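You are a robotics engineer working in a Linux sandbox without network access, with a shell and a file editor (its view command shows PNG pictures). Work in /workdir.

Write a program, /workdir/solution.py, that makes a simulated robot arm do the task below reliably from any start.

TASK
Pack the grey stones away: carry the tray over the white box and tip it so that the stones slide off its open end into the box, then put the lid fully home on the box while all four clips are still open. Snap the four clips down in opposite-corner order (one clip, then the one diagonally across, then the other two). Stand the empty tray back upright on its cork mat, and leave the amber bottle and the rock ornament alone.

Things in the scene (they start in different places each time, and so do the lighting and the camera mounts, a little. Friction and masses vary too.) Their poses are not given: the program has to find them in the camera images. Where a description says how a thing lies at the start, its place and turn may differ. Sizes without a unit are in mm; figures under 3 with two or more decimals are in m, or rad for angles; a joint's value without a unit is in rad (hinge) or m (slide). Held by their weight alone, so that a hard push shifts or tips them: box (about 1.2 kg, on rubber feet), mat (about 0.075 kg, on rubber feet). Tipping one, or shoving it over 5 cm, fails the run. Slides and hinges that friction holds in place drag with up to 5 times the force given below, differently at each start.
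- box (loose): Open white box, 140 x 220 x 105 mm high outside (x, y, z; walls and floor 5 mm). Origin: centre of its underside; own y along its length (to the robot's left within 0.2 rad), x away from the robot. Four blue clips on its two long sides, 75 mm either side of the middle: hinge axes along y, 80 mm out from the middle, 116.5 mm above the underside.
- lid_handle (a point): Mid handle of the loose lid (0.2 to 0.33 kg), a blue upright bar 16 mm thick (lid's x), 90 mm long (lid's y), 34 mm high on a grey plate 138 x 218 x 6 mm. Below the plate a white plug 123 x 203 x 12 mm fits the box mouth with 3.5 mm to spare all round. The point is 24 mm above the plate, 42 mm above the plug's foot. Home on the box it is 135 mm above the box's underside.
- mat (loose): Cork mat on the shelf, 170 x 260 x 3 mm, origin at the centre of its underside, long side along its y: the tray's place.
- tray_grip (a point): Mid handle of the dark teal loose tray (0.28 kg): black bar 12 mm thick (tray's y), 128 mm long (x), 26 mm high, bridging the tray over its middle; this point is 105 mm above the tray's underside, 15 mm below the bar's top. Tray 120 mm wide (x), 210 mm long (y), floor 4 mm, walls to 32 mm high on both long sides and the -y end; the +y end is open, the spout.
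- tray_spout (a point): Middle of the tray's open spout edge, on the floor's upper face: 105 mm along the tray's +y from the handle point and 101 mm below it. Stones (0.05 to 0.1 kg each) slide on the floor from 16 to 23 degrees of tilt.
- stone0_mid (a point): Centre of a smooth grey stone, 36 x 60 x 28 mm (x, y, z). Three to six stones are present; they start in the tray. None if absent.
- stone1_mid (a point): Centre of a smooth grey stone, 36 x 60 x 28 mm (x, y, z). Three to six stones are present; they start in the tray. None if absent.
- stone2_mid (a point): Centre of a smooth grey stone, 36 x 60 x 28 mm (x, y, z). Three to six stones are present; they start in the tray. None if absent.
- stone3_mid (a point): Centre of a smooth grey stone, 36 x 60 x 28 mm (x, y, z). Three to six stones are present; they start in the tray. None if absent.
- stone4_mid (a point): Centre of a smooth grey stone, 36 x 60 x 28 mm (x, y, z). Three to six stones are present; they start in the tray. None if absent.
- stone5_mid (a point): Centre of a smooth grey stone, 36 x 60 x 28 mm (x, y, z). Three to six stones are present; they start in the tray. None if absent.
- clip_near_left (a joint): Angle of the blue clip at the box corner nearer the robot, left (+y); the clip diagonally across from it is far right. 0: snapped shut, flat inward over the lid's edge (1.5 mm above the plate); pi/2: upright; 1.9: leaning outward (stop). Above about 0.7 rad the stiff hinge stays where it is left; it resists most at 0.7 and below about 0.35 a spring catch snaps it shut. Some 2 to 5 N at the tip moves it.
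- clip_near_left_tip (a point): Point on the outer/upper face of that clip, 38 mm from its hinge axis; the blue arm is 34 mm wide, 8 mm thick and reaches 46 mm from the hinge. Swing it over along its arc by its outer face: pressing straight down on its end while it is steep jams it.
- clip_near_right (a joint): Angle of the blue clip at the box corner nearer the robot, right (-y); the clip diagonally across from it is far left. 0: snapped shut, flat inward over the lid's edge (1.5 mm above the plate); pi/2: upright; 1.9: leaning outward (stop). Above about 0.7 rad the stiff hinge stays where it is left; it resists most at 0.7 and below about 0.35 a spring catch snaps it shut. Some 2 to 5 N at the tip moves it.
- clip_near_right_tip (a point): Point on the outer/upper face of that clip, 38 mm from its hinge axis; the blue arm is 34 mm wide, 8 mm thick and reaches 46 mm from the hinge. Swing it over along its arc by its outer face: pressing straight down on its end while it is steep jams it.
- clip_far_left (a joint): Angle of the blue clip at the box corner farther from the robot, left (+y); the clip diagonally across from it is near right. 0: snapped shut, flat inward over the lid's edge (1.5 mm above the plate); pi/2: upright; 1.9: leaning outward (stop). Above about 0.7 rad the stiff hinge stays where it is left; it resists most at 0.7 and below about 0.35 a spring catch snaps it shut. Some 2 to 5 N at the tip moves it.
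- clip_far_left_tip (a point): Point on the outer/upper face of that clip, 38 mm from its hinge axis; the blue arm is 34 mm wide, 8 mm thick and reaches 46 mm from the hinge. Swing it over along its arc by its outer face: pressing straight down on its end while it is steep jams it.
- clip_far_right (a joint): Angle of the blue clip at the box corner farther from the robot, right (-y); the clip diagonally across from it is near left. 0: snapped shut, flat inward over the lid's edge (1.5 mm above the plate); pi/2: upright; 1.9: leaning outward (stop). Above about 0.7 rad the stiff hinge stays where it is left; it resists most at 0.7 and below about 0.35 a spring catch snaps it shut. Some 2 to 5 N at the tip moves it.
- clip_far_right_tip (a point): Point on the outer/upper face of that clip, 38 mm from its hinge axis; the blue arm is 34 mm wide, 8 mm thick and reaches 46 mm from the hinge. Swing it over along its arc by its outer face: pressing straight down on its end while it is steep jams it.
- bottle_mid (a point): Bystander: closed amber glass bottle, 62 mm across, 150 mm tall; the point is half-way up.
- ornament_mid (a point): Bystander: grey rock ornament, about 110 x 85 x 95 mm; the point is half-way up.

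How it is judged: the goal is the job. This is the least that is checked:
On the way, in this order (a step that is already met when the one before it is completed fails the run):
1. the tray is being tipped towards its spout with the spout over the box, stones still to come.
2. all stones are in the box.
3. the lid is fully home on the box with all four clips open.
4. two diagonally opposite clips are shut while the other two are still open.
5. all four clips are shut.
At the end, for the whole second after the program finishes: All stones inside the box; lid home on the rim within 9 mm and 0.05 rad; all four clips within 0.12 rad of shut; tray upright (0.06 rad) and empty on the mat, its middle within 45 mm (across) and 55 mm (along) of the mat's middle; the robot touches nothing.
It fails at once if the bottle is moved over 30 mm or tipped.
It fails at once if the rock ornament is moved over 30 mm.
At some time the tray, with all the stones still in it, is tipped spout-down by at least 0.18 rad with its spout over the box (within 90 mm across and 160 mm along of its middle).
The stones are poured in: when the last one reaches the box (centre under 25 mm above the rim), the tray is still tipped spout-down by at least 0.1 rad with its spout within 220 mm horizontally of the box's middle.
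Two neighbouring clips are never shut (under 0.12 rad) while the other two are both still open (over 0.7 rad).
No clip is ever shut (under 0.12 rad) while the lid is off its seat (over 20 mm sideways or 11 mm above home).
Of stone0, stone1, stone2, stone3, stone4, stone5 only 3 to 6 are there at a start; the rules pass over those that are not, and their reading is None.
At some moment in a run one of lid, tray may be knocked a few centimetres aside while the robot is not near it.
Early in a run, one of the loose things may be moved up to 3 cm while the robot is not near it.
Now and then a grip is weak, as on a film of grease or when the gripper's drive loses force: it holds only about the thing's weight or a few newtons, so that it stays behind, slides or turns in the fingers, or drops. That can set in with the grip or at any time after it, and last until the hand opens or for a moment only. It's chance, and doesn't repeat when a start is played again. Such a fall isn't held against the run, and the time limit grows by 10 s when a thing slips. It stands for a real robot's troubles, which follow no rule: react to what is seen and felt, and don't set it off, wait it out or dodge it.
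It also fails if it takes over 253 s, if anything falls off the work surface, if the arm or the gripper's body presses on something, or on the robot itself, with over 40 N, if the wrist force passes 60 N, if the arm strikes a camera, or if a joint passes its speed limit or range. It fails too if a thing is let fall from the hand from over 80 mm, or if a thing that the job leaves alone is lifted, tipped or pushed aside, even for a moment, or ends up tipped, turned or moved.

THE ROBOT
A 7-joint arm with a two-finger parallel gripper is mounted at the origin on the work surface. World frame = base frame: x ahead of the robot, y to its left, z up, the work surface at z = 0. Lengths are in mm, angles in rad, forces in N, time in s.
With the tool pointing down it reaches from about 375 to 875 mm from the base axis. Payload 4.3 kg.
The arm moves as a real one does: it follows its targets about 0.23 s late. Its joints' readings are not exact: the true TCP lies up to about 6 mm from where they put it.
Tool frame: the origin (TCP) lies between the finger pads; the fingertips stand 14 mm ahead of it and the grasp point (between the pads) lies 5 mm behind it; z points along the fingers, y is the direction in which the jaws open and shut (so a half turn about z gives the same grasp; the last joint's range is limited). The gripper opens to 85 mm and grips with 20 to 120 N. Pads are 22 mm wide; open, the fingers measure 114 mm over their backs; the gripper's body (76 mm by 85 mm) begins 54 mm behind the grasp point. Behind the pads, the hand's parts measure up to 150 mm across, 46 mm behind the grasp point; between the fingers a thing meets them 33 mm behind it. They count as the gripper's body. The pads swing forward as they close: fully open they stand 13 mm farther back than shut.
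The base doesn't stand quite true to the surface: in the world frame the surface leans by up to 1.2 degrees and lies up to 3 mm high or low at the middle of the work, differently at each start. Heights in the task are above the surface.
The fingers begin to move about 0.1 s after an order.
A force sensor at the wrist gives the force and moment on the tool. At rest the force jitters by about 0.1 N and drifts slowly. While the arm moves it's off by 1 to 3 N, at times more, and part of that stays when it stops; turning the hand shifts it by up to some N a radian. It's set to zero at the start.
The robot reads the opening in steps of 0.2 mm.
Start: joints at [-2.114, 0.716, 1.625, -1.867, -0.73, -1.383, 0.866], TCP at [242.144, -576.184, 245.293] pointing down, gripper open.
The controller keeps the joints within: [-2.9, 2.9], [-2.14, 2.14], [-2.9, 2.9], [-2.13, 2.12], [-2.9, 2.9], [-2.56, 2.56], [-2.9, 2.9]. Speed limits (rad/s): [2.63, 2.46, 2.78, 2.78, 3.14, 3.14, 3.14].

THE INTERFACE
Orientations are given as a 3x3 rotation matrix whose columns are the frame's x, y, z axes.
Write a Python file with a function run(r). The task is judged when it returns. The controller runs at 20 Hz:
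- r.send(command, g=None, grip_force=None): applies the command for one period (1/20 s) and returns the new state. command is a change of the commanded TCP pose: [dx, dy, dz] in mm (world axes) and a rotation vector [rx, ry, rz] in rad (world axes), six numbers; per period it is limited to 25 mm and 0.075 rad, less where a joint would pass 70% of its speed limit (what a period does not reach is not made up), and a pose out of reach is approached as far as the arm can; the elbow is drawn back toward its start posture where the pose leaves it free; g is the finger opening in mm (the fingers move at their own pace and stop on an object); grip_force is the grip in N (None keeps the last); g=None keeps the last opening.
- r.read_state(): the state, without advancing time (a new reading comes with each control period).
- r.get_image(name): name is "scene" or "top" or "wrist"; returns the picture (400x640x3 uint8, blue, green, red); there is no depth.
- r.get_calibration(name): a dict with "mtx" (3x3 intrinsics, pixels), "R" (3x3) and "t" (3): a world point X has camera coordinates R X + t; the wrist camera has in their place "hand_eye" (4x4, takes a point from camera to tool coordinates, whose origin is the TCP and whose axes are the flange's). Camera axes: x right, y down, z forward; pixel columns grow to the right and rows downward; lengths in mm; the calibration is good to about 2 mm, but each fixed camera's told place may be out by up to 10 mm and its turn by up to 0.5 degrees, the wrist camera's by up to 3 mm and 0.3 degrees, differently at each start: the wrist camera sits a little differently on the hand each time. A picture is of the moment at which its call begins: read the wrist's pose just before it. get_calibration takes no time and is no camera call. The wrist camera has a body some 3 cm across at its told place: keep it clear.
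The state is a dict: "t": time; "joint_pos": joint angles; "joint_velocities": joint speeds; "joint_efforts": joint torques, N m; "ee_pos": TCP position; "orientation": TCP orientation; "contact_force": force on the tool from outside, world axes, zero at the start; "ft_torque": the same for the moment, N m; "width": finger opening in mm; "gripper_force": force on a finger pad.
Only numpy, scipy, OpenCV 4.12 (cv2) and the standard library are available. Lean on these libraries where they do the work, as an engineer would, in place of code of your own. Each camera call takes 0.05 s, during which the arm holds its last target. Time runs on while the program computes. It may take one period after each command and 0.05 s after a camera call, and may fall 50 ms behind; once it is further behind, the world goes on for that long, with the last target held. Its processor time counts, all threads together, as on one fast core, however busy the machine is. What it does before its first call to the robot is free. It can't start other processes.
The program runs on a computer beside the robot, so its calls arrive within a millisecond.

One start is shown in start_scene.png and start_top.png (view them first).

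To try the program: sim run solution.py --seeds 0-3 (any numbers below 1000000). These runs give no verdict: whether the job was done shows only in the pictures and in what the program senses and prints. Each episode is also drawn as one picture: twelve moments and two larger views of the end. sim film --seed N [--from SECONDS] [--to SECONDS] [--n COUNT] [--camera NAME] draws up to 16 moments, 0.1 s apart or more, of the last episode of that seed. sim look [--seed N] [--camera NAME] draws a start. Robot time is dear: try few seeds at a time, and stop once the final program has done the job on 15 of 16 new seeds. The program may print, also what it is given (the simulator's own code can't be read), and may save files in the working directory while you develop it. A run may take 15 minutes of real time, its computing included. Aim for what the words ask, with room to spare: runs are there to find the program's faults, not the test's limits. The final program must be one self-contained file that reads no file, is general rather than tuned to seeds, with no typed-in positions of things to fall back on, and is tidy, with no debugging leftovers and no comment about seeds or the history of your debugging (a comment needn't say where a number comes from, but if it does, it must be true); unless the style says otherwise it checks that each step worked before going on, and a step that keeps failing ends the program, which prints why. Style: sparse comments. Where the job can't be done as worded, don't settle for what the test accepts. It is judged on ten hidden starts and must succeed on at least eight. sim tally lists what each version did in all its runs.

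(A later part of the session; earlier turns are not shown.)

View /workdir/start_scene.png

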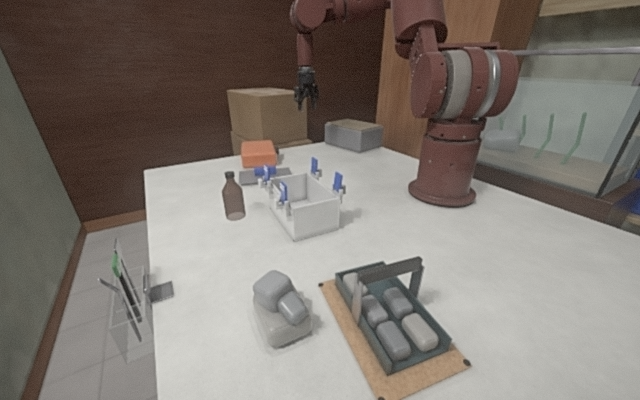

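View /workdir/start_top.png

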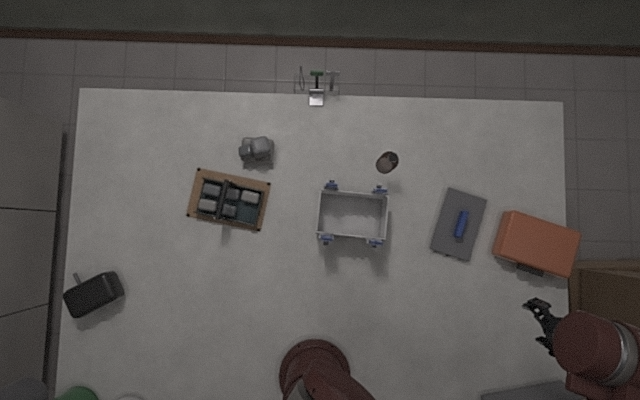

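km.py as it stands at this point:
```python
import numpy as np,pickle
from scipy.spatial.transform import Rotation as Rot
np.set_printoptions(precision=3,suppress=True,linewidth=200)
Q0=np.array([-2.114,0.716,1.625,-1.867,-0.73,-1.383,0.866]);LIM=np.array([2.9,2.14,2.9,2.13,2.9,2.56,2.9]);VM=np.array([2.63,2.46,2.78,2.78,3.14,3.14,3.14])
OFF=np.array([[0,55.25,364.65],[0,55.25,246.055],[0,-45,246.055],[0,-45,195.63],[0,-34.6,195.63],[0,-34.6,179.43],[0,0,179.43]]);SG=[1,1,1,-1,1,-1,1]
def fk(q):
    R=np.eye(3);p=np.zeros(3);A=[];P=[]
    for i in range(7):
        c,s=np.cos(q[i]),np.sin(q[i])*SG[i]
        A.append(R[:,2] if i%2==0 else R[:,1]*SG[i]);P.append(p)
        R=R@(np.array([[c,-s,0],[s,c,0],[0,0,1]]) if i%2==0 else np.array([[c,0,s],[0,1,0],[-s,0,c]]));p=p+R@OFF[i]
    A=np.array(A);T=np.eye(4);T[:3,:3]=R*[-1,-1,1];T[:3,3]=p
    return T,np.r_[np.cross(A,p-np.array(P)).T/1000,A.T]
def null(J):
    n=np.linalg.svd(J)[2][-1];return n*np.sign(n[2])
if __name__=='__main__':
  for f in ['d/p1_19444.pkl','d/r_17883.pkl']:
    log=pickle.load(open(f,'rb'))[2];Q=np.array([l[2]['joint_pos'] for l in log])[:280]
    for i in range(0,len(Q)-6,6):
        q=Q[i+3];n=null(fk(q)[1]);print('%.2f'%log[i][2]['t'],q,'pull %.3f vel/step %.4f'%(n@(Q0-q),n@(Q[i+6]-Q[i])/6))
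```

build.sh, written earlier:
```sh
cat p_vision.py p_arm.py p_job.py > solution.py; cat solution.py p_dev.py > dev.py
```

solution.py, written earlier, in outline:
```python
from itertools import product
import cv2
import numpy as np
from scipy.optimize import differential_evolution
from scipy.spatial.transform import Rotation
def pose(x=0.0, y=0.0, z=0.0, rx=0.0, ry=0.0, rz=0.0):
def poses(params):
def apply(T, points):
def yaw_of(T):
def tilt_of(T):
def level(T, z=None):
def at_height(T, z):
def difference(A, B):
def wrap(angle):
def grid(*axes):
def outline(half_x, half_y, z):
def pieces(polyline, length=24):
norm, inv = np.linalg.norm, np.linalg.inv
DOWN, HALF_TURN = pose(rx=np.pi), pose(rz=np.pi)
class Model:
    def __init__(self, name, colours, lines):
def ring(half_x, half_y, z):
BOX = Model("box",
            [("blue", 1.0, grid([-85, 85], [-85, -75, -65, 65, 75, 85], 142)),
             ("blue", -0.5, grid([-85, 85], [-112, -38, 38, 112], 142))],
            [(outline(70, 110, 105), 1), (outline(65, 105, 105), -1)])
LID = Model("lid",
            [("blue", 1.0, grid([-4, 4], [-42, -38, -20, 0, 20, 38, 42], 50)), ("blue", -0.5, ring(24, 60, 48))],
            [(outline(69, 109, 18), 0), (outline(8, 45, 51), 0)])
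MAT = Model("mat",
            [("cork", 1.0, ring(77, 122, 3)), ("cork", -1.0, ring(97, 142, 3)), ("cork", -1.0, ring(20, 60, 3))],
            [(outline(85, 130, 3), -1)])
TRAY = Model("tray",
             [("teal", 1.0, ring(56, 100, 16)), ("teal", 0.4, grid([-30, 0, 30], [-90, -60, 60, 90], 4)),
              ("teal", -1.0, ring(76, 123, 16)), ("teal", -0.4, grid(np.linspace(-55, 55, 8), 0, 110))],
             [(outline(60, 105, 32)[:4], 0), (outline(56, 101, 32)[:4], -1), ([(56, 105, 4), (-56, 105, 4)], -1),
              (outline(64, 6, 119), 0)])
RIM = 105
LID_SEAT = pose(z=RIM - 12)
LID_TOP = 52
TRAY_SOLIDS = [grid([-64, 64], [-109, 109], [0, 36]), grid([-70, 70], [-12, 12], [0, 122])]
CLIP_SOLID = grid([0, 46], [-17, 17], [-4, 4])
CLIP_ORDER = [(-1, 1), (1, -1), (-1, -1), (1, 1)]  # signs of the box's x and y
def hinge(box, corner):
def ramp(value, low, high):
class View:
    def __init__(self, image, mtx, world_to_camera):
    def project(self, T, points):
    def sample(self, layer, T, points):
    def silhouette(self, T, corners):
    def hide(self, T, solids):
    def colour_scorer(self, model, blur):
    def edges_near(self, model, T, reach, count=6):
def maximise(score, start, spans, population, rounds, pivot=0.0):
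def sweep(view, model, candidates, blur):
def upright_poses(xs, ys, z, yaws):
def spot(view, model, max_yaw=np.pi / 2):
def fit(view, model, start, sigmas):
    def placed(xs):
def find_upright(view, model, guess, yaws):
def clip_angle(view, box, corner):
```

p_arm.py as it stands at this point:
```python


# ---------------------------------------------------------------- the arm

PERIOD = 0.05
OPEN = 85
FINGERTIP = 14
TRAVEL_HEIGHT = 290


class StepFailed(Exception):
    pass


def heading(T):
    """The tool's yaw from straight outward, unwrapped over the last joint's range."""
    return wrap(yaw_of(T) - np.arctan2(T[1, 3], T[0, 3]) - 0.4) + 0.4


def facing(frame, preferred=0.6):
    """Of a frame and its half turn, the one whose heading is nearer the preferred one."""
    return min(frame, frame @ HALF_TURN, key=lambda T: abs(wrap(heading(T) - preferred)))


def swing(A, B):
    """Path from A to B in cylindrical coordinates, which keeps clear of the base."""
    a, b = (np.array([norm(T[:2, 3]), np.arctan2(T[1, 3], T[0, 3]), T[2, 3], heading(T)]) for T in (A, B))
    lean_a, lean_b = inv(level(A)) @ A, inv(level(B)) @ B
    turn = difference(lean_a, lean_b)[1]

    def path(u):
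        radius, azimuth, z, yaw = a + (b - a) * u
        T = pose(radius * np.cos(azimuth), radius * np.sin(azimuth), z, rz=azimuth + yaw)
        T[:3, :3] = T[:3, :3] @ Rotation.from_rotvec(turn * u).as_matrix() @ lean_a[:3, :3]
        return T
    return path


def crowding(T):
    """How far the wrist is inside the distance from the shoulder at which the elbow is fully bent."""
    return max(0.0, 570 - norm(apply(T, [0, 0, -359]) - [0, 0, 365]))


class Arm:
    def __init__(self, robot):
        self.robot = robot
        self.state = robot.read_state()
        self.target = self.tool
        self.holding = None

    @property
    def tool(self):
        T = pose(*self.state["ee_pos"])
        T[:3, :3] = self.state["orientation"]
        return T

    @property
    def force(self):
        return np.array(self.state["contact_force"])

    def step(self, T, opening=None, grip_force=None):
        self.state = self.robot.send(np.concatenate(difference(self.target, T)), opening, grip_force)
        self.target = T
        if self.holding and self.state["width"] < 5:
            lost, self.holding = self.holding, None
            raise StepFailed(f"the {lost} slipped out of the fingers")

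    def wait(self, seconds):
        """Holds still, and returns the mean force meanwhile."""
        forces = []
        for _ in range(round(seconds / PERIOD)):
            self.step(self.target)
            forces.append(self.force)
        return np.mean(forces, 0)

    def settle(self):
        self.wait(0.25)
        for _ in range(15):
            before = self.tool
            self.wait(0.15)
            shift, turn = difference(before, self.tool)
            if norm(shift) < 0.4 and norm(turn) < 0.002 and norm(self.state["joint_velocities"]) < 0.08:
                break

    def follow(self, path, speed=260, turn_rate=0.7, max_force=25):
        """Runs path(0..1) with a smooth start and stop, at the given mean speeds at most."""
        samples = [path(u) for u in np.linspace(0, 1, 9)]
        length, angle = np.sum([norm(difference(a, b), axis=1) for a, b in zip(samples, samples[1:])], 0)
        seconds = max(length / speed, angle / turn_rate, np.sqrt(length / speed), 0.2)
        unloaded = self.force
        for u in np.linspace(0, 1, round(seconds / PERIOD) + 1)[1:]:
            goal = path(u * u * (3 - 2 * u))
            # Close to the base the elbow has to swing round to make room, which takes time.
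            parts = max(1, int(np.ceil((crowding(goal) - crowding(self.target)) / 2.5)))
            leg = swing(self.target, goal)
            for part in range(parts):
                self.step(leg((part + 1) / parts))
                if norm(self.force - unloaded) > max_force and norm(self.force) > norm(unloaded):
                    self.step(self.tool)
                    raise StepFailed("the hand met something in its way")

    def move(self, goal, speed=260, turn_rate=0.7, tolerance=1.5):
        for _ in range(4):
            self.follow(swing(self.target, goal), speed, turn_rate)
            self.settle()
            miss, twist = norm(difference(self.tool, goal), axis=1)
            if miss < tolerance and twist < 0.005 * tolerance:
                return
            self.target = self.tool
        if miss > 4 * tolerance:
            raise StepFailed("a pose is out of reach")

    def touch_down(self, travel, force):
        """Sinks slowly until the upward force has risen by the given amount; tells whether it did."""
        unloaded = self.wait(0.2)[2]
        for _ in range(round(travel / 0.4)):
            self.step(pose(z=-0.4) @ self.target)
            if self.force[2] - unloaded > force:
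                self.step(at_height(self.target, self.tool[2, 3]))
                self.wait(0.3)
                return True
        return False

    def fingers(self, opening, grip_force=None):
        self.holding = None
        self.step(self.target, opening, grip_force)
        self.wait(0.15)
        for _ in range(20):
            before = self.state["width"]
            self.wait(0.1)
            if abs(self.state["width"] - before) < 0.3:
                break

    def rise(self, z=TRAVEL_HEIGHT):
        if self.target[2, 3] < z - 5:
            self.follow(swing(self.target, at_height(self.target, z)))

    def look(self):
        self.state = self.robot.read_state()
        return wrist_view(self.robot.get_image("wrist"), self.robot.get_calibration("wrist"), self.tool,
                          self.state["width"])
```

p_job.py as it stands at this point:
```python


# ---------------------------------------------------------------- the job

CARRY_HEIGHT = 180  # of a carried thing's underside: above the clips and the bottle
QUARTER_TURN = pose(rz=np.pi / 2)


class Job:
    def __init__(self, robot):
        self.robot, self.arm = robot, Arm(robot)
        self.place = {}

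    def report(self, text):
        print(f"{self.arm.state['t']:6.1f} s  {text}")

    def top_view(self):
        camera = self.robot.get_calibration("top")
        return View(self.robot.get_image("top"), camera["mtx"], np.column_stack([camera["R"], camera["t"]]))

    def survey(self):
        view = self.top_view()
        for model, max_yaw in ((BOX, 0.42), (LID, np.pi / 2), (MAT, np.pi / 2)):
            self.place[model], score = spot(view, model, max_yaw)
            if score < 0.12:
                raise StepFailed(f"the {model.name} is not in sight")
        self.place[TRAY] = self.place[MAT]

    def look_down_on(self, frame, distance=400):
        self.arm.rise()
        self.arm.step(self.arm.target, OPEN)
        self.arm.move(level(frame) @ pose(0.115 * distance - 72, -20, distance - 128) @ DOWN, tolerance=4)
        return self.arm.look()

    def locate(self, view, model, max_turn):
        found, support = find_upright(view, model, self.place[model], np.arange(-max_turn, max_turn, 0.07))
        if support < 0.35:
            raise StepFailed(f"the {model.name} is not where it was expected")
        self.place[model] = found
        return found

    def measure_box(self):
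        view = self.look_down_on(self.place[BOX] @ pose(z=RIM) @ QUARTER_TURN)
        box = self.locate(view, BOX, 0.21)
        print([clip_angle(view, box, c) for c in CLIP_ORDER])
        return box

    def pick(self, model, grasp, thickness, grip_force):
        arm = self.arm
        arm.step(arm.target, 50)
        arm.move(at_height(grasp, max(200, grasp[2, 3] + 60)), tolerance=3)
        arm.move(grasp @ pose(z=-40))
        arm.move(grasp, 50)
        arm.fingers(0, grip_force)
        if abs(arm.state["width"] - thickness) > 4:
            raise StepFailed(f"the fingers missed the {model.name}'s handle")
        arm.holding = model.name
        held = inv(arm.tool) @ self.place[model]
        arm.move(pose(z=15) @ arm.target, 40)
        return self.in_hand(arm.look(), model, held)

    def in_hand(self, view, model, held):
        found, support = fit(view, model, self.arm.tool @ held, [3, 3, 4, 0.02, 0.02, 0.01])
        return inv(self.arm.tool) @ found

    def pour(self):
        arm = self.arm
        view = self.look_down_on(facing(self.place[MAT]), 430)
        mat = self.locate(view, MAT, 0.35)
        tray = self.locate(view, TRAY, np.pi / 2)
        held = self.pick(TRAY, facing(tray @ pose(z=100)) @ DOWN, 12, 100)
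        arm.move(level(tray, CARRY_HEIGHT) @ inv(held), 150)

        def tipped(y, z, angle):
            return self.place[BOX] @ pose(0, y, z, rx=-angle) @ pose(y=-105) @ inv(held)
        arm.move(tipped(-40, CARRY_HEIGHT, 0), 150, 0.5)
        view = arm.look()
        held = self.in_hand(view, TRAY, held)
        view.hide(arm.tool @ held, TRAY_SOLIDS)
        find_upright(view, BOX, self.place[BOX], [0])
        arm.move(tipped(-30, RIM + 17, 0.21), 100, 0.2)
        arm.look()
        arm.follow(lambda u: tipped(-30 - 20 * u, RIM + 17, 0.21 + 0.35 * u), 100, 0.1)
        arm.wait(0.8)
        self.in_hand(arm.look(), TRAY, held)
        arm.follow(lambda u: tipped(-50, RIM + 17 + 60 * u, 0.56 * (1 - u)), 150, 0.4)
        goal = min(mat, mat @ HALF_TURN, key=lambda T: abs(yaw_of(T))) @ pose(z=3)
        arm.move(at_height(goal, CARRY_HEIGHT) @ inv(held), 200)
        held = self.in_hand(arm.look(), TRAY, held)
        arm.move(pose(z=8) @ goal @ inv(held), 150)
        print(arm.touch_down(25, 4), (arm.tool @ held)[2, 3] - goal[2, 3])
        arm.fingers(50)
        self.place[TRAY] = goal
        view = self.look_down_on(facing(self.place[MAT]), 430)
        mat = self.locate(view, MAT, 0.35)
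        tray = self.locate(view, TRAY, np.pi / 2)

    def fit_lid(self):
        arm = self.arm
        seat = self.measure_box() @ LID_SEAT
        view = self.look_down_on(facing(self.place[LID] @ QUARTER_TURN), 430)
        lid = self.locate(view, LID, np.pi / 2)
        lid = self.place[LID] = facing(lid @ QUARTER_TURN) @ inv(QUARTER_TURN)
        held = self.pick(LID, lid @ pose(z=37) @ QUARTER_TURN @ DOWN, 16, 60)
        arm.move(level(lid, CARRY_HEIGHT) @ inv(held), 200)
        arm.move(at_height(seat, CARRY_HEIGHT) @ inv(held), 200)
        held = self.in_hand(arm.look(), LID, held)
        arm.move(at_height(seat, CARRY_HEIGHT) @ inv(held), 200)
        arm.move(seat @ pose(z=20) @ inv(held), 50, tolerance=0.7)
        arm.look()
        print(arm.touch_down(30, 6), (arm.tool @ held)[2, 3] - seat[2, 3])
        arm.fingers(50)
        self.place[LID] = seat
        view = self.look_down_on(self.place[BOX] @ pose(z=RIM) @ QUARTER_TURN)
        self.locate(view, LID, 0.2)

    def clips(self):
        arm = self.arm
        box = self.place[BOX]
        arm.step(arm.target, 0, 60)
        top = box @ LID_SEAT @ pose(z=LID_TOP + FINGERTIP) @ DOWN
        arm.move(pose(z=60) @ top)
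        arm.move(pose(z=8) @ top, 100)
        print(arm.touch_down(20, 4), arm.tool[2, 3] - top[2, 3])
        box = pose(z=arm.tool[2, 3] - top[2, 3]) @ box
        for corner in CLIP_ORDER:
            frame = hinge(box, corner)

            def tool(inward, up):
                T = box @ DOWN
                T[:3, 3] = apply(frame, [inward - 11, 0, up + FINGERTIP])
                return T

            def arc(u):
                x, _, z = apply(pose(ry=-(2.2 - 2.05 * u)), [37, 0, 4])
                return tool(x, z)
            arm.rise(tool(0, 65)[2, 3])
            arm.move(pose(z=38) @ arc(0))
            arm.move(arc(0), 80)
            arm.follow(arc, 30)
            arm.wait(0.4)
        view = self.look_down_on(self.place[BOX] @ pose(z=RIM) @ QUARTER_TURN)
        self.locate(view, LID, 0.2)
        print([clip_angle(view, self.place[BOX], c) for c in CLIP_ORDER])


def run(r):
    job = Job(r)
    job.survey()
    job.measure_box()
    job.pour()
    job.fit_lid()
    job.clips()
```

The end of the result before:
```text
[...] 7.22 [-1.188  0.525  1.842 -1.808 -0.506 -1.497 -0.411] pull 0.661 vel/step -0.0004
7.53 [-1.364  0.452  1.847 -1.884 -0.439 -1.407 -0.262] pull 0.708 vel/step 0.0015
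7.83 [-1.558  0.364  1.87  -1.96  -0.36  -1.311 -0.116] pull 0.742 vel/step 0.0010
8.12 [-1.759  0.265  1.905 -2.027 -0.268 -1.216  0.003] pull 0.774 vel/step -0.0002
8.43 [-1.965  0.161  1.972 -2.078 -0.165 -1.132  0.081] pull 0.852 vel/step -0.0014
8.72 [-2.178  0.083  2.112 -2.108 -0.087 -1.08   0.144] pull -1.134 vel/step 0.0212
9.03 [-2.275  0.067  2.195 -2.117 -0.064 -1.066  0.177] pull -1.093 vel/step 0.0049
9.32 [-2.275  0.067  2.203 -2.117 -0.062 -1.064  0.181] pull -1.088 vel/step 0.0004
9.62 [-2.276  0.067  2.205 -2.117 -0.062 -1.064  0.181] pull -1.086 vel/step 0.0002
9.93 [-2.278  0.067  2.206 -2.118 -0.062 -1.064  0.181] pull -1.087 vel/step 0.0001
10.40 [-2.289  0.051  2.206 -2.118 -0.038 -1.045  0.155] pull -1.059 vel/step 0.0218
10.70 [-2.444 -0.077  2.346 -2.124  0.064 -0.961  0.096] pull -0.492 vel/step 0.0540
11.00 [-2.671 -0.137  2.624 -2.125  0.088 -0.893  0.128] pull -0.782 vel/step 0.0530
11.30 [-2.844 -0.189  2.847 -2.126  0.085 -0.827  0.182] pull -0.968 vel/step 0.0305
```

```bash
cd /workdir; cat > km2.py <<'E'
from km import *
X=[];Y=[];QQ=[]
for f in ['d/p1_19444.pkl','d/r_17883.pkl']:
    log=pickle.load(open(f,'rb'))[2];Q=np.array([l[2]['joint_pos'] for l in log])[:280];t=np.array([l[2]['t'] for l in log])
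    for i in range(0,len(Q)-6,3):
        q=Q[i+3]
        if q[3]<-2.05 or t[i+6]-t[max(0,i-6)]>.61: continue
        n=null(fk(q)[1]);X.append(n*(Q0-q));Y.append(n@(Q[i+6]-Q[i])/6);QQ.append(q)
X=np.array(X);Y=np.array(Y);w=np.linalg.lstsq(X,Y)[0];print(w,(X@w-Y).std(),Y.std())
for sel in ([2],[1,2,3],[2,4],[1,2,3,4,5],[0,2],[0,1,2,3]):
    w=np.linalg.lstsq(X[:,sel],Y)[0];print(sel,w,(X[:,sel]@w-Y).std())
# self-motion manifolds
def ik(q,T):
    for _ in range(30):
        A,J=fk(q);e=np.r_[(T[:3,3]-A[:3,3])/1000,Rot.from_matrix(T[:3,:3]@A[:3,:3].T).as_rotvec()]
        if abs(e).max()<1e-7:break
        q=q+np.linalg.pinv(J)@e*min(1,.05/abs(e).max())
    return q
from solution import pose,DOWN,swing
for r,z in [(560,300),(520,300),(480,300),(600,200),(540,200),(480,200),(480,100),(425,37),(440,380)]:
    q=Q0.copy();p=swing(fk(q)[0],pose(r,0,z)@DOWN)
    for u in np.linspace(0,1,40): q=ik(q+.3*null(fk(q)[1])*(1.2-q[2])*.2,p(u))
    print('r,z',r,z);rows=[]
    for sg in (-1,1):
        a=q.copy();n=null(fk(a)[1])*sg;L=[]
        for k in range(70 if sg<0 else 45):
            m=null(fk(a)[1]);n=m*np.sign(m@n);a=ik(a+.05*n,p(1))
            if k%8==4:L.append(a)
        rows+=L[::sg]
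    print(np.array(rows).round(2))
E
python3 km2.py
```

```text
[-0.006 -0.096  0.008  0.268  0.134  0.066  0.001] 0.0008232194377669175 0.006312491392293955
[2] [0.026] 0.003136965086203104
[1, 2, 3] [0.039 0.028 0.068] 0.002012135060338572
[2, 4] [0.025 0.028] 0.0025185992916518054
[1, 2, 3, 4, 5] [-0.107  0.001  0.287  0.139  0.074] 0.0008995907222938938
[0, 2] [-0.004  0.029] 0.003085495234604199
[0, 1, 2, 3] [-0.017  0.062  0.041  0.178] 0.0013560085863170827
r,z 560 300
[[ 0.54  0.82 -0.94 -1.31  0.65 -1.32 -0.39]
 [ 0.47  0.68 -0.69 -1.37  0.44 -1.25 -0.25]
 [ 0.36  0.56 -0.43 -1.44  0.24 -1.2  -0.11]
 [ 0.2   0.46 -0.16 -1.52  0.08 -1.17  0.02]
 [-0.    0.39  0.12 -1.6  -0.05 -1.16  0.13]
 [-0.22  0.33  0.41 -1.69 -0.14 -1.15  0.23]
 [-0.45  0.3   0.71 -1.77 -0.21 -1.15  0.33]
 [-0.67  0.29  1.01 -1.84 -0.26 -1.16  0.42]
 [-0.89  0.31  1.31 -1.9  -0.32 -1.18  0.53]
 [-1.1   0.42  1.67 -1.95 -0.44 -1.26  0.73]
 [-1.15  0.6   1.9  -1.98 -0.57 -1.41  0.91]
 [-1.14  0.82  2.07 -1.99 -0.69 -1.61  1.07]
 [-1.08  1.04  2.22 -1.99 -0.79 -1.84  1.21]
 [-1.    1.25  2.38 -1.98 -0.85 -2.1   1.33]
 [-0.89  1.43  2.55 -1.97 -0.89 -2.36  1.44]]
r,z 520 300
[[ 0.59  0.73 -0.91 -1.44  0.59 -1.26 -0.37]
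 [ 0.51  0.59 -0.66 -1.49  0.38 -1.19 -0.22]
 [ 0.37  0.47 -0.41 -1.56  0.2  -1.15 -0.07]
 [ 0.19  0.38 -0.13 -1.64  0.05 -1.13  0.05]
 [-0.02  0.31  0.15 -1.72 -0.05 -1.12  0.15]
 [-0.26  0.25  0.45 -1.8  -0.12 -1.11  0.23]
 [-0.5   0.21  0.74 -1.88 -0.16 -1.11  0.3 ]
 [-0.74  0.19  1.04 -1.94 -0.18 -1.11  0.38]
 [-0.97  0.19  1.35 -2.   -0.2  -1.11  0.47]
 [-1.22  0.26  1.73 -2.04 -0.28 -1.15  0.63]
 [-1.28  0.43  1.95 -2.07 -0.42 -1.27  0.83]
 [-1.26  0.65  2.1  -2.09 -0.56 -1.44  1.02]
 [-1.2   0.88  2.23 -2.09 -0.66 -1.66  1.19]
 [-1.11  1.11  2.36 -2.09 -0.73 -1.91  1.33]
 [-1.01  1.31  2.51 -2.07 -0.76 -2.17  1.46]]
r,z 480 300
[[ 0.64  0.64 -0.89 -1.55  0.52 -1.2  -0.34]
 [ 0.54  0.5  -0.65 -1.61  0.32 -1.14 -0.18]
 [ 0.39  0.39 -0.38 -1.68  0.16 -1.11 -0.04]
 [ 0.19  0.3  -0.11 -1.75  0.03 -1.09  0.07]
 [-0.05  0.23  0.18 -1.83 -0.05 -1.09  0.15]
 [-0.29  0.17  0.47 -1.91 -0.09 -1.08  0.22]
 [-0.54  0.13  0.77 -1.98 -0.1  -1.08  0.27]
 [-0.79  0.09  1.07 -2.03 -0.09 -1.07  0.31]
 [-1.05  0.05  1.37 -2.08 -0.06 -1.06  0.35]
 [-1.36 -0.    1.74 -2.1   0.01 -1.04  0.37]
 [-1.58 -0.14  1.91 -2.08  0.16 -1.02  0.25]
 [-1.67 -0.34  1.85 -2.04  0.38 -1.04  0.  ]
 [-1.74 -0.53  1.77 -2.    0.59 -1.11 -0.24]
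 [-1.82 -0.73  1.66 -1.96  0.79 -1.23 -0.46]
 [-1.91 -0.94  1.53 -1.93  0.96 -1.39 -0.65]]
r,z 600 200
[[ 0.48  0.96 -0.87 -1.31  0.74 -1.2  -0.43]
 [ 0.41  0.83 -0.63 -1.37  0.51 -1.1  -0.29]
 [ 0.31  0.72 -0.39 -1.44  0.3  -1.04 -0.14]
 [ 0.17  0.63 -0.14 -1.52  0.1  -1.    0.  ]
 [ 0.    0.56  0.12 -1.61 -0.08 -0.98  0.15]
 [-0.19  0.51  0.39 -1.7  -0.22 -0.98  0.28]
 [-0.39  0.49  0.67 -1.79 -0.35 -0.99  0.42]
 [-0.59  0.49  0.95 -1.87 -0.47 -1.02  0.56]
 [-0.77  0.55  1.23 -1.93 -0.59 -1.09  0.7 ]
 [-0.94  0.7   1.56 -1.99 -0.74 -1.24  0.9 ]
 [-1.    0.88  1.78 -2.01 -0.87 -1.44  1.04]
 [-1.01  1.09  1.97 -2.02 -0.97 -1.68  1.14]
 [-0.97  1.31  2.14 -2.02 -1.06 -1.94  1.22]
 [-0.9   1.51  2.32 -2.01 -1.13 -2.2   1.28]
 [-0.8   1.69  2.51 -1.99 -1.22 -2.47  1.3 ]]
r,z 540 200
[[ 0.54  0.86 -0.84 -1.5   0.68 -1.1  -0.44]
 [ 0.46  0.72 -0.61 -1.56  0.47 -1.01 -0.29]
 [ 0.34  0.61 -0.37 -1.63  0.26 -0.95 -0.13]
 [ 0.18  0.52 -0.12 -1.71  0.08 -0.92  0.02]
 [-0.01  0.45  0.14 -1.79 -0.08 -0.9   0.16]
 [-0.22  0.4   0.41 -1.88 -0.2  -0.9   0.29]
 [-0.43  0.38  0.69 -1.96 -0.31 -0.9   0.42]
 [-0.65  0.38  0.98 -2.04 -0.4  -0.93  0.55]
 [-0.85  0.42  1.27 -2.1  -0.49 -0.97  0.69]
 [-1.03  0.55  1.61 -2.16 -0.63 -1.1   0.9 ]
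 [-1.1   0.73  1.82 -2.18 -0.74 -1.28  1.06]
 [-1.11  0.95  2.   -2.19 -0.84 -1.51  1.19]
 [-1.08  1.18  2.16 -2.19 -0.91 -1.77  1.3 ]
 [-1.01  1.4   2.31 -2.18 -0.95 -2.04  1.39]
 [-0.92  1.6   2.49 -2.16 -0.97 -2.31  1.47]]
r,z 480 200
[[ 0.6   0.75 -0.82 -1.67  0.63 -1.   -0.44]
 [ 0.5   0.62 -0.59 -1.73  0.42 -0.92 -0.27]
 [ 0.36  0.51 -0.36 -1.8   0.22 -0.87 -0.1 ]
 [ 0.18  0.42 -0.11 -1.88  0.06 -0.85  0.05]
 [-0.02  0.35  0.16 -1.96 -0.07 -0.83  0.18]
 [-0.25  0.3   0.44 -2.05 -0.17 -0.83  0.29]
 [-0.48  0.27  0.73 -2.12 -0.24 -0.83  0.4 ]
 [-0.71  0.26  1.03 -2.19 -0.3  -0.84  0.51]
 [-0.92  0.27  1.33 -2.25 -0.35 -0.85  0.63]
 [-1.14  0.37  1.68 -2.3  -0.46 -0.93  0.83]
 [-1.22  0.54  1.9  -2.33 -0.58 -1.08  1.02]
 [-1.23  0.76  2.06 -2.34 -0.69 -1.29  1.19]
 [-1.2   1.    2.19 -2.34 -0.75 -1.54  1.32]
 [-1.14  1.23  2.33 -2.34 -0.78 -1.81  1.44]
 [-1.05  1.45  2.47 -2.33 -0.78 -2.08  1.55]]
r,z 480 100
[[ 0.5   0.83 -0.64 -1.76  0.68 -0.78 -0.49]
 [ 0.4   0.72 -0.44 -1.83  0.46 -0.69 -0.31]
 [ 0.27  0.63 -0.24 -1.9   0.24 -0.63 -0.11]
 [ 0.12  0.56 -0.03 -1.98  0.03 -0.6   0.08]
 [-0.04  0.51  0.19 -2.07 -0.17 -0.58  0.26]
 [-0.23  0.47  0.42 -2.15 -0.35 -0.58  0.45]
 [-0.42  0.46  0.67 -2.23 -0.5  -0.6   0.62]
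 [-0.62  0.47  0.92 -2.31 -0.64 -0.64  0.79]
 [-0.8   0.51  1.19 -2.37 -0.76 -0.72  0.96]
 [-0.99  0.65  1.51 -2.42 -0.88 -0.91  1.15]
 [-1.08  0.84  1.73 -2.44 -0.95 -1.13  1.27]
 [-1.12  1.06  1.92 -2.45 -0.99 -1.38  1.36]
 [-1.11  1.29  2.08 -2.45 -1.   -1.66  1.43]
 [-1.08  1.52  2.23 -2.44 -1.   -1.94  1.49]
 [-1.01  1.74  2.4  -2.43 -0.99 -2.22  1.54]]
r,z 425 37
[[ 0.35  0.76 -0.35 -2.    0.54 -0.48 -0.4 ]
 [ 0.25  0.69 -0.19 -2.07  0.3  -0.41 -0.18]
 [ 0.14  0.64 -0.03 -2.15  0.06 -0.36  0.06]
 [ 0.03  0.6   0.11 -2.22 -0.19 -0.33  0.3 ]
 [-0.09  0.57  0.25 -2.3  -0.44 -0.32  0.54]
 [-0.23  0.55  0.4  -2.37 -0.68 -0.33  0.77]
 [-0.39  0.54  0.58 -2.43 -0.9  -0.37  0.98]
 [-0.58  0.56  0.82 -2.5  -1.06 -0.46  1.16]
 [-0.77  0.62  1.08 -2.55 -1.15 -0.6   1.3 ]
 [-0.96  0.77  1.42 -2.59 -1.17 -0.84  1.42]
 [-1.06  0.94  1.66 -2.61 -1.16 -1.08  1.47]
 [-1.12  1.16  1.85 -2.62 -1.13 -1.35  1.51]
 [-1.14  1.38  2.02 -2.63 -1.09 -1.62  1.55]
 [-1.12  1.61  2.18 -2.62 -1.04 -1.9   1.57]
 [-1.09  1.84  2.35 -2.61 -0.99 -2.18  1.61]]
r,z 440 380
[[ 0.75  0.52 -0.98 -1.51  0.44 -1.34 -0.27]
 [ 0.65  0.38 -0.73 -1.57  0.26 -1.3  -0.11]
 [ 0.48  0.26 -0.45 -1.63  0.12 -1.28  0.01]
 [ 0.25  0.17 -0.16 -1.7   0.03 -1.28  0.08]
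 [-0.    0.1   0.12 -1.77 -0.01 -1.27  0.13]
 [-0.26  0.04  0.41 -1.84 -0.02 -1.27  0.15]
 [-0.53 -0.02  0.69 -1.9   0.01 -1.26  0.15]
 [-0.81 -0.09  0.96 -1.94  0.08 -1.25  0.13]
 [-1.08 -0.19  1.21 -1.97  0.18 -1.25  0.07]
 [-1.39 -0.37  1.41 -1.96  0.38 -1.27 -0.11]
 [-1.58 -0.56  1.43 -1.93  0.57 -1.34 -0.32]
 [-1.74 -0.76  1.38 -1.9   0.75 -1.46 -0.53]
 [-1.89 -0.96  1.29 -1.86  0.91 -1.63 -0.72]
 [-2.04 -1.15  1.16 -1.83  1.04 -1.82 -0.89]
 [-2.2  -1.32  1.   -1.79  1.15 -2.04 -1.03]]
```

```bash
cd /workdir; cat > sur.py <<'E'
from km import *
class Sur:
    def __init__(s,lam=.02,it=6): s.q=Q0.copy();s.lam=lam;s.it=it;s.t=0;s.Q=[];s.w=85;s.v=np.zeros(7)
    def read_state(s):
        T=fk(s.q)[0];return dict(t=s.t,joint_pos=s.q,joint_velocities=s.v,ee_pos=T[:3,3],orientation=T[:3,:3],contact_force=np.zeros(3),width=s.w)
    def send(s,c,g=None,f=None):
        T,J=fk(s.q);T[:3,3]+=c[:3];T[:3,:3]=Rot.from_rotvec(c[3:]).as_matrix()@T[:3,:3]
        n=null(J);q=s.q+n*(n@((Q0-s.q)*[0,1,1,1,1,1,0]))*.025*min(1,(LIM-abs(s.q)).min()/.35)
        for _ in range(s.it):
            A,J=fk(q);e=np.r_[(T[:3,3]-A[:3,3])/1000,Rot.from_matrix(T[:3,:3]@A[:3,:3].T).as_rotvec()]
            if abs(e).max()<1e-6:break
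            for k in range(2):
                d=J.T@np.linalg.solve(J@J.T+s.lam**2*np.eye(6),e);J=J*~((abs(q)>=LIM-1e-9)&(d*q>0))
            q=np.clip(q+d,-LIM,LIM)
        d=q-s.q;d/=max(1,(abs(d)/(VM*.035)).max());s.q=s.q+d;s.v=d*20;s.t+=.05;s.Q.append(s.q);return s.read_state()
if __name__=='__main__':
  for lam in (.01,.03):
    for f in ['d/p1_19444.pkl','d/r_17883.pkl']:
        log=pickle.load(open(f,'rb'))[2];S=Sur(lam)
        for i,l in enumerate(log[:260]):
            if 'p1' in f: p=log[max(i-1,0)];c=np.r_[l[0]-p[0],Rot.from_matrix(l[1]@p[1].T).as_rotvec()]
            else:c=l[0]
            S.send(c)
            if i%30==10 and i>60:print(S.q.round(2),log[i+4][2]['joint_pos'].round(2))
        print()
E
python3 sur.py
```

```text
[-1.11  0.74  1.69 -1.75 -0.74 -1.52  0.67] [-1.11  0.74  1.7  -1.75 -0.73 -1.52  0.67]
[-1.07  0.84  1.78 -1.64 -0.82 -1.68 -0.18] [-1.07  0.83  1.78 -1.64 -0.81 -1.67 -0.15]
[-1.01  0.82  1.73 -1.53 -0.82 -1.71 -0.94] [-1.02  0.84  1.75 -1.54 -0.83 -1.72 -0.92]
[-1.    0.19  1.68 -2.07 -0.21 -1.1   0.57] [-1.02  0.2   1.7  -2.06 -0.23 -1.11  0.54]
[-0.39  0.23  1.   -2.13 -0.25 -0.9   0.75] [-0.41  0.22  1.01 -2.12 -0.22 -0.91  0.74]
[-0.69  0.17  0.82 -2.07 -0.14 -0.96  0.38] [-0.64  0.17  0.77 -2.07 -0.15 -0.95  0.39]
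[-1.26  0.36  0.99 -1.71 -0.31 -1.24  0.25] [-1.25  0.36  0.98 -1.71 -0.31 -1.23  0.25]

[-1.08  0.73  1.93 -1.71 -0.68 -1.7  -0.4 ] [-1.09  0.74  1.94 -1.71 -0.69 -1.7  -0.38]
[-0.93  0.66  1.87 -1.69 -0.63 -1.66 -0.63] [-0.93  0.67  1.89 -1.69 -0.63 -1.67 -0.62]
[-1.17  0.52  1.83 -1.8  -0.51 -1.5  -0.44] [-1.16  0.54  1.84 -1.8  -0.52 -1.51 -0.43]
[-2.15  0.1   2.09 -2.11 -0.1  -1.09  0.15] [-2.15  0.09  2.09 -2.1  -0.09 -1.09  0.13]
[-2.21  0.11  2.16 -2.13 -0.11 -1.08  0.22] [-2.28  0.06  2.21 -2.12 -0.05 -1.06  0.17]
[-2.44 -0.52  2.14 -2.13  0.63 -0.81 -0.47] [-2.88 -0.26  2.9  -2.13  0.1  -0.76  0.18]
[-2.41 -0.68  1.97 -2.13  0.84 -0.89 -0.72] [-2.88 -0.27  2.9  -2.13  0.1  -0.76  0.18]

[-1.11  0.74  1.69 -1.75 -0.74 -1.52  0.67] [-1.11  0.74  1.7  -1.75 -0.73 -1.52  0.67]
[-1.07  0.84  1.78 -1.64 -0.82 -1.68 -0.18] [-1.07  0.83  1.78 -1.64 -0.81 -1.67 -0.15]
[-1.01  0.82  1.73 -1.53 -0.82 -1.71 -0.94] [-1.02  0.84  1.75 -1.54 -0.83 -1.72 -0.92]
[-1.    0.19  1.68 -2.07 -0.21 -1.1   0.57] [-1.02  0.2   1.7  -2.06 -0.23 -1.11  0.54]
[-0.4   0.23  1.   -2.13 -0.25 -0.9   0.75] [-0.41  0.22  1.01 -2.12 -0.22 -0.91  0.74]
[-0.7   0.16  0.82 -2.07 -0.14 -0.96  0.39] [-0.64  0.17  0.77 -2.07 -0.15 -0.95  0.39]
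[-1.26  0.36  0.99 -1.71 -0.31 -1.24  0.26] [-1.25  0.36  0.98 -1.71 -0.31 -1.23  0.25]

[-1.08  0.73  1.93 -1.71 -0.68 -1.7  -0.4 ] [-1.09  0.74  1.94 -1.71 -0.69 -1.7  -0.38]
[-0.93  0.66  1.87 -1.69 -0.63 -1.66 -0.63] [-0.93  0.67  1.89 -1.69 -0.63 -1.67 -0.62]
[-1.17  0.52  1.83 -1.8  -0.51 -1.5  -0.44] [-1.16  0.54  1.84 -1.8  -0.52 -1.51 -0.43]
[-2.14  0.11  2.09 -2.11 -0.1  -1.09  0.16] [-2.15  0.09  2.09 -2.1  -0.09 -1.09  0.13]
[-2.21  0.12  2.16 -2.13 -0.11 -1.08  0.22] [-2.28  0.06  2.21 -2.12 -0.05 -1.06  0.17]
[-2.44 -0.52  2.14 -2.13  0.62 -0.81 -0.46] [-2.88 -0.26  2.9  -2.13  0.1  -0.76  0.18]
[-2.41 -0.67  1.98 -2.13  0.83 -0.88 -0.7 ] [-2.88 -0.27  2.9  -2.13  0.1  -0.76  0.18]
```

```bash
cd /workdir; python3 - <<'E'
s=open('p_arm.py').read()
a=s.index('def crowding');b=s.index('class Arm')
s=s[:a]+'''def crowding(T):
    """How far the wrist is inside the distance from the shoulder at which the elbow is fully bent."""
    return max(0.0, 595 - norm(apply(T, WRIST) - SHOULDER))


def roomy(T, pivot=None):
    """T leaned outward about pivot until the wrist is well away from the base axis.

    A wrist that is both high and close in folds the elbow the wrong way round, after which it cannot reach down.
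    """
    x, y, z = (T if pivot is None else pivot)[:3, 3]
    outward = pose(x, y, z, rz=np.arctan2(y, x))
    for lean in np.arange(0, 0.4, 0.01):
        leaned = outward @ pose(ry=lean) @ inv(outward) @ T
        if norm(apply(leaned, WRIST)[:2]) > 570:
            break
    return leaned


'''+s[b:]
s=s.replace("TRAVEL_HEIGHT = 290","TRAVEL_HEIGHT = 210\nWRIST, SHOULDER = (0, 0, -359), (0, 0, 365)  # in the tool's frame and in the world")
open('p_arm.py','w').write(s)
s=open('p_job.py').read()
s=s.replace("self.arm.move(level(frame) @ pose(0.115 * distance - 72, -20, distance - 128) @ DOWN, tolerance=4)","self.arm.move(roomy(level(frame) @ pose(0.115 * distance - 72, -20, distance - 128) @ DOWN, frame), tolerance=4)")
s=s.replace("arm.move(at_height(grasp, max(200, grasp[2, 3] + 60)), tolerance=3)","arm.move(roomy(at_height(grasp, max(TRAVEL_HEIGHT, grasp[2, 3] + 60))), tolerance=4)")
s=s.replace('''        arm.move(at_height(goal, CARRY_HEIGHT) @ inv(held), 200)
        held = self.in_hand(arm.look(), TRAY, held)
''','''        arm.move(roomy(at_height(goal, CARRY_HEIGHT + 20) @ inv(held), at_height(goal, CARRY_HEIGHT)), 200)
        arm.move(pose(z=35) @ goal @ inv(held), 150)
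        held = self.in_hand(arm.look(), TRAY, held)
''')
open('p_job.py','w').write(s)
E
sh build.sh; cat > t2.py <<'E'
from sur import *
from solution import *
from multiprocessing import Pool
def one(a):
    r,az,yaw,zg=a;S=Sur();A=Arm(S)
    def view(f,d): A.rise();A.move(roomy(level(f) @ pose(0.115 * d - 72, -20, d - 128) @ DOWN, f), tolerance=4)
    o=facing(pose(r*np.cos(az),r*np.sin(az),0,rz=yaw));g=o@pose(z=zg)@DOWN;box=pose(510,-50*np.sign(az),105)
    try:
        view(box@QUARTER_TURN,400);view(o,430);A.wait(1);A.move(roomy(at_height(g,210)),tolerance=4);A.move(g@pose(z=-40));A.move(g,50);q=S.q;t=S.t
        A.move(pose(z=180)@g,150)
        if zg>50:
            tp=lambda y,z,an: box@pose(0,y,z,rx=-an)@pose(0,-105,100)@DOWN
            A.move(tp(-40,75,0),150);A.move(tp(-40,17,.2),100);A.move(tp(-40,17,.56),100,.1);A.move(tp(-40,75,0));A.move(roomy(pose(z=200)@g,at_height(o,180)),200);A.move(pose(z=35)@g,150);A.move(g)
        else:
            b=box@QUARTER_TURN@DOWN;A.move(pose(z=112)@b,200);A.move(pose(z=25)@b,50)
        view(box@QUARTER_TURN,400);A.move(roomy(box@pose(z=110)@DOWN));A.move(box@pose(z=60)@DOWN);A.move(box@pose(-120,75,90)@DOWN);A.move(box@pose(-120,75,50)@DOWN);ok='ok'
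    except StepFailed as e: ok='FAIL';q=S.q;t=S.t
    Q=np.array(S.Q);return f'{a} {ok} t={t:.1f} {S.t:.1f} minj2={Q[:,1].min():.2f} maxj3={Q[:,2].max():.2f} j7={Q[:,6].min():.1f},{Q[:,6].max():.1f} j6={Q[:,5].max():.2f} {q.round(2)}'
if __name__=='__main__':
    J=[(r,az,y,37) for r in (400,440,500,560,680) for az in (-.8,.6) for y in (az-.95,az+.5,az+2.1)]+[(r,az,0,100) for r in (430,480,530,650) for az in (-.8,-.4,.6)]
    for l in Pool(4).map(one,[tuple(round(v,2) for v in j) for j in J]):print(l)
E
OMP_NUM_THREADS=1 python3 t2.py
```

```text
(400, -0.8, -1.75, 37) ok t=19.5 43.6 minj2=0.23 maxj3=2.06 j7=-1.2,1.7 j6=-0.37 [-0.54  0.67 -0.2  -2.13  0.34 -0.37  0.74]
(400, -0.8, -0.3, 37) ok t=15.8 38.7 minj2=0.24 maxj3=2.06 j7=-1.2,0.9 j6=-0.37 [-0.54  0.67 -0.2  -2.13  0.34 -0.37 -0.71]
(400, -0.8, 1.3, 37) ok t=15.0 38.5 minj2=0.24 maxj3=2.06 j7=-2.3,0.9 j6=-0.37 [-0.54  0.67 -0.19 -2.13  0.34 -0.37 -2.31]
(400, 0.6, -0.35, 37) ok t=16.4 40.9 minj2=0.23 maxj3=2.08 j7=-1.4,1.7 j6=-0.37 [ 0.86  0.67 -0.2  -2.13  0.34 -0.37  0.74]
(400, 0.6, 1.1, 37) ok t=14.8 38.4 minj2=0.24 maxj3=2.08 j7=-1.5,0.9 j6=-0.37 [ 0.86  0.67 -0.2  -2.13  0.34 -0.37 -0.71]
(400, 0.6, 2.7, 37) ok t=15.1 38.9 minj2=0.24 maxj3=2.08 j7=-2.3,0.9 j6=-0.37 [ 0.86  0.67 -0.2  -2.13  0.34 -0.37 -2.31]
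(440, -0.8, -1.75, 37) ok t=19.0 42.9 minj2=0.23 maxj3=2.06 j7=-1.2,1.8 j6=-0.37 [-0.69  0.64  0.01 -2.13 -0.01 -0.37  1.07]
(440, -0.8, -0.3, 37) ok t=15.2 37.1 minj2=0.23 maxj3=2.06 j7=-1.2,0.9 j6=-0.37 [-0.69  0.64  0.01 -2.13 -0.01 -0.37 -0.38]
(440, -0.8, 1.3, 37) ok t=14.3 36.7 minj2=0.24 maxj3=2.06 j7=-2.0,0.9 j6=-0.38 [-0.7   0.64  0.01 -2.13 -0.01 -0.38 -1.98]
(440, 0.6, -0.35, 37) ok t=16.1 39.9 minj2=0.24 maxj3=2.08 j7=-1.3,1.8 j6=-0.37 [ 0.71  0.64  0.01 -2.13 -0.01 -0.37  1.07]
(440, 0.6, 1.1, 37) ok t=14.3 37.7 minj2=0.24 maxj3=2.08 j7=-1.4,0.9 j6=-0.37 [ 0.71  0.64  0.01 -2.13 -0.01 -0.37 -0.38]
(440, 0.6, 2.7, 37) ok t=14.4 37.9 minj2=0.24 maxj3=2.08 j7=-2.0,0.9 j6=-0.38 [ 0.7   0.64  0.01 -2.13 -0.01 -0.38 -1.98]
(500, -0.8, -1.75, 37) ok t=18.3 41.4 minj2=0.25 maxj3=2.06 j7=-1.2,1.8 j6=-0.47 [-0.99  0.62  0.37 -2.13 -0.49 -0.47  1.5 ]
(500, -0.8, -0.3, 37) ok t=14.1 35.2 minj2=0.25 maxj3=2.06 j7=-1.2,0.9 j6=-0.47 [-0.99  0.62  0.37 -2.13 -0.49 -0.47  0.05]
(500, -0.8, 1.3, 37) ok t=13.3 34.0 minj2=0.25 maxj3=2.06 j7=-1.8,0.9 j6=-0.47 [-1.    0.62  0.37 -2.13 -0.49 -0.47 -1.54]
(500, 0.6, -0.35, 37) ok t=15.5 37.1 minj2=0.25 maxj3=2.08 j7=-1.3,1.8 j6=-0.47 [ 0.41  0.62  0.37 -2.13 -0.49 -0.47  1.5 ]
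(500, 0.6, 1.1, 37) ok t=13.2 34.0 minj2=0.25 maxj3=2.08 j7=-1.3,0.9 j6=-0.47 [ 0.41  0.62  0.37 -2.13 -0.49 -0.47  0.05]
(500, 0.6, 2.7, 37) ok t=13.4 36.0 minj2=0.25 maxj3=2.08 j7=-1.8,0.9 j6=-0.47 [ 0.41  0.62  0.37 -2.13 -0.49 -0.47 -1.54]
(560, -0.8, -1.75, 37) ok t=17.1 39.0 minj2=0.25 maxj3=2.06 j7=-1.2,1.9 j6=-0.65 [-1.4   0.73  0.92 -2.13 -0.9  -0.74  1.87]
(560, -0.8, -0.3, 37) ok t=12.9 32.8 minj2=0.25 maxj3=2.06 j7=-1.2,0.9 j6=-0.65 [-1.4   0.73  0.92 -2.13 -0.9  -0.74  0.42]
(560, -0.8, 1.3, 37) ok t=12.1 31.8 minj2=0.25 maxj3=2.06 j7=-1.5,0.9 j6=-0.65 [-1.4   0.73  0.92 -2.13 -0.9  -0.74 -1.17]
(560, 0.6, -0.35, 37) ok t=14.3 34.7 minj2=0.25 maxj3=2.08 j7=-1.3,1.9 j6=-0.64 [-0.    0.73  0.92 -2.13 -0.9  -0.74  1.87]
(560, 0.6, 1.1, 37) ok t=12.0 31.5 minj2=0.25 maxj3=2.08 j7=-1.3,0.9 j6=-0.64 [-0.    0.73  0.92 -2.13 -0.9  -0.74  0.42]
(560, 0.6, 2.7, 37) ok t=12.1 31.6 minj2=0.25 maxj3=2.08 j7=-1.5,0.9 j6=-0.64 [-0.    0.73  0.92 -2.13 -0.9  -0.74 -1.18]
(680, -0.8, -1.75, 37) ok t=16.4 39.0 minj2=0.25 maxj3=2.06 j7=-1.2,1.9 j6=-0.65 [-1.54  1.05  1.3  -1.83 -1.1  -1.21  1.88]
(680, -0.8, -0.3, 37) ok t=12.5 33.0 minj2=0.25 maxj3=2.06 j7=-1.2,0.9 j6=-0.65 [-1.54  1.05  1.29 -1.83 -1.1  -1.21  0.43]
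(680, -0.8, 1.3, 37) ok t=12.2 32.7 minj2=0.25 maxj3=2.06 j7=-1.4,0.9 j6=-0.65 [-1.55  1.06  1.32 -1.83 -1.12 -1.23 -1.16]
(680, 0.6, -0.35, 37) ok t=14.3 35.6 minj2=0.25 maxj3=2.08 j7=-1.3,1.9 j6=-0.64 [-0.14  1.05  1.3  -1.83 -1.1  -1.21  1.88]
(680, 0.6, 1.1, 37) ok t=11.9 32.2 minj2=0.25 maxj3=2.08 j7=-1.3,0.9 j6=-0.64 [-0.14  1.05  1.3  -1.83 -1.11 -1.21  0.43]
(680, 0.6, 2.7, 37) ok t=12.5 32.8 minj2=0.25 maxj3=2.08 j7=-1.4,0.9 j6=-0.64 [-0.15  1.06  1.32 -1.83 -1.12 -1.23 -1.16]
(430, -0.8, 0, 100) ok t=14.6 52.9 minj2=0.11 maxj3=2.06 j7=-1.1,1.1 j6=-0.52 [-0.69  0.49  0.   -2.13 -0.   -0.52 -0.68]
(430, -0.4, 0, 100) ok t=14.6 51.6 minj2=0.11 maxj3=2.06 j7=-1.2,1.0 j6=-0.52 [-0.29  0.49  0.   -2.13 -0.   -0.52 -0.28]
(430, 0.6, 0, 100) ok t=15.0 56.4 minj2=0.11 maxj3=2.08 j7=-1.4,1.4 j6=-0.52 [ 0.71  0.49  0.   -2.13 -0.   -0.52  0.72]
(480, -0.8, 0, 100) ok t=13.7 47.9 minj2=0.15 maxj3=2.06 j7=-1.1,1.1 j6=-0.58 [-0.98  0.48  0.36 -2.13 -0.3  -0.58 -0.4 ]
(480, -0.4, 0, 100) ok t=13.6 48.1 minj2=0.15 maxj3=2.06 j7=-1.1,1.1 j6=-0.58 [-0.58  0.48  0.36 -2.13 -0.3  -0.58 -0.  ]
(480, 0.6, 0, 100) ok t=14.4 54.5 minj2=0.15 maxj3=2.08 j7=-1.3,1.4 j6=-0.58 [ 0.42  0.48  0.36 -2.13 -0.3  -0.58  1.  ]
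(530, -0.8, 0, 100) ok t=12.7 44.2 minj2=0.20 maxj3=2.06 j7=-0.9,1.1 j6=-0.65 [-1.3   0.53  0.78 -2.13 -0.58 -0.7  -0.13]
(530, -0.4, 0, 100) ok t=12.7 42.6 minj2=0.20 maxj3=2.06 j7=-0.9,1.1 j6=-0.65 [-0.9   0.53  0.78 -2.13 -0.58 -0.7   0.27]
(530, 0.6, 0, 100) ok t=13.6 51.1 minj2=0.24 maxj3=2.08 j7=-1.2,1.5 j6=-0.64 [ 0.1   0.53  0.78 -2.13 -0.58 -0.7   1.27]
(650, -0.8, 0, 100) ok t=11.9 40.8 minj2=0.20 maxj3=2.06 j7=-0.6,1.1 j6=-0.65 [-1.61  0.93  1.39 -1.91 -0.99 -1.23  0.14]
(650, -0.4, 0, 100) ok t=11.9 39.1 minj2=0.20 maxj3=2.06 j7=-0.6,1.1 j6=-0.65 [-1.2   0.92  1.39 -1.91 -0.98 -1.22  0.54]
(650, 0.6, 0, 100) ok t=13.6 47.6 minj2=0.25 maxj3=2.16 j7=-0.8,1.5 j6=-0.64 [-0.21  0.92  1.39 -1.91 -0.98 -1.23  1.54]
```

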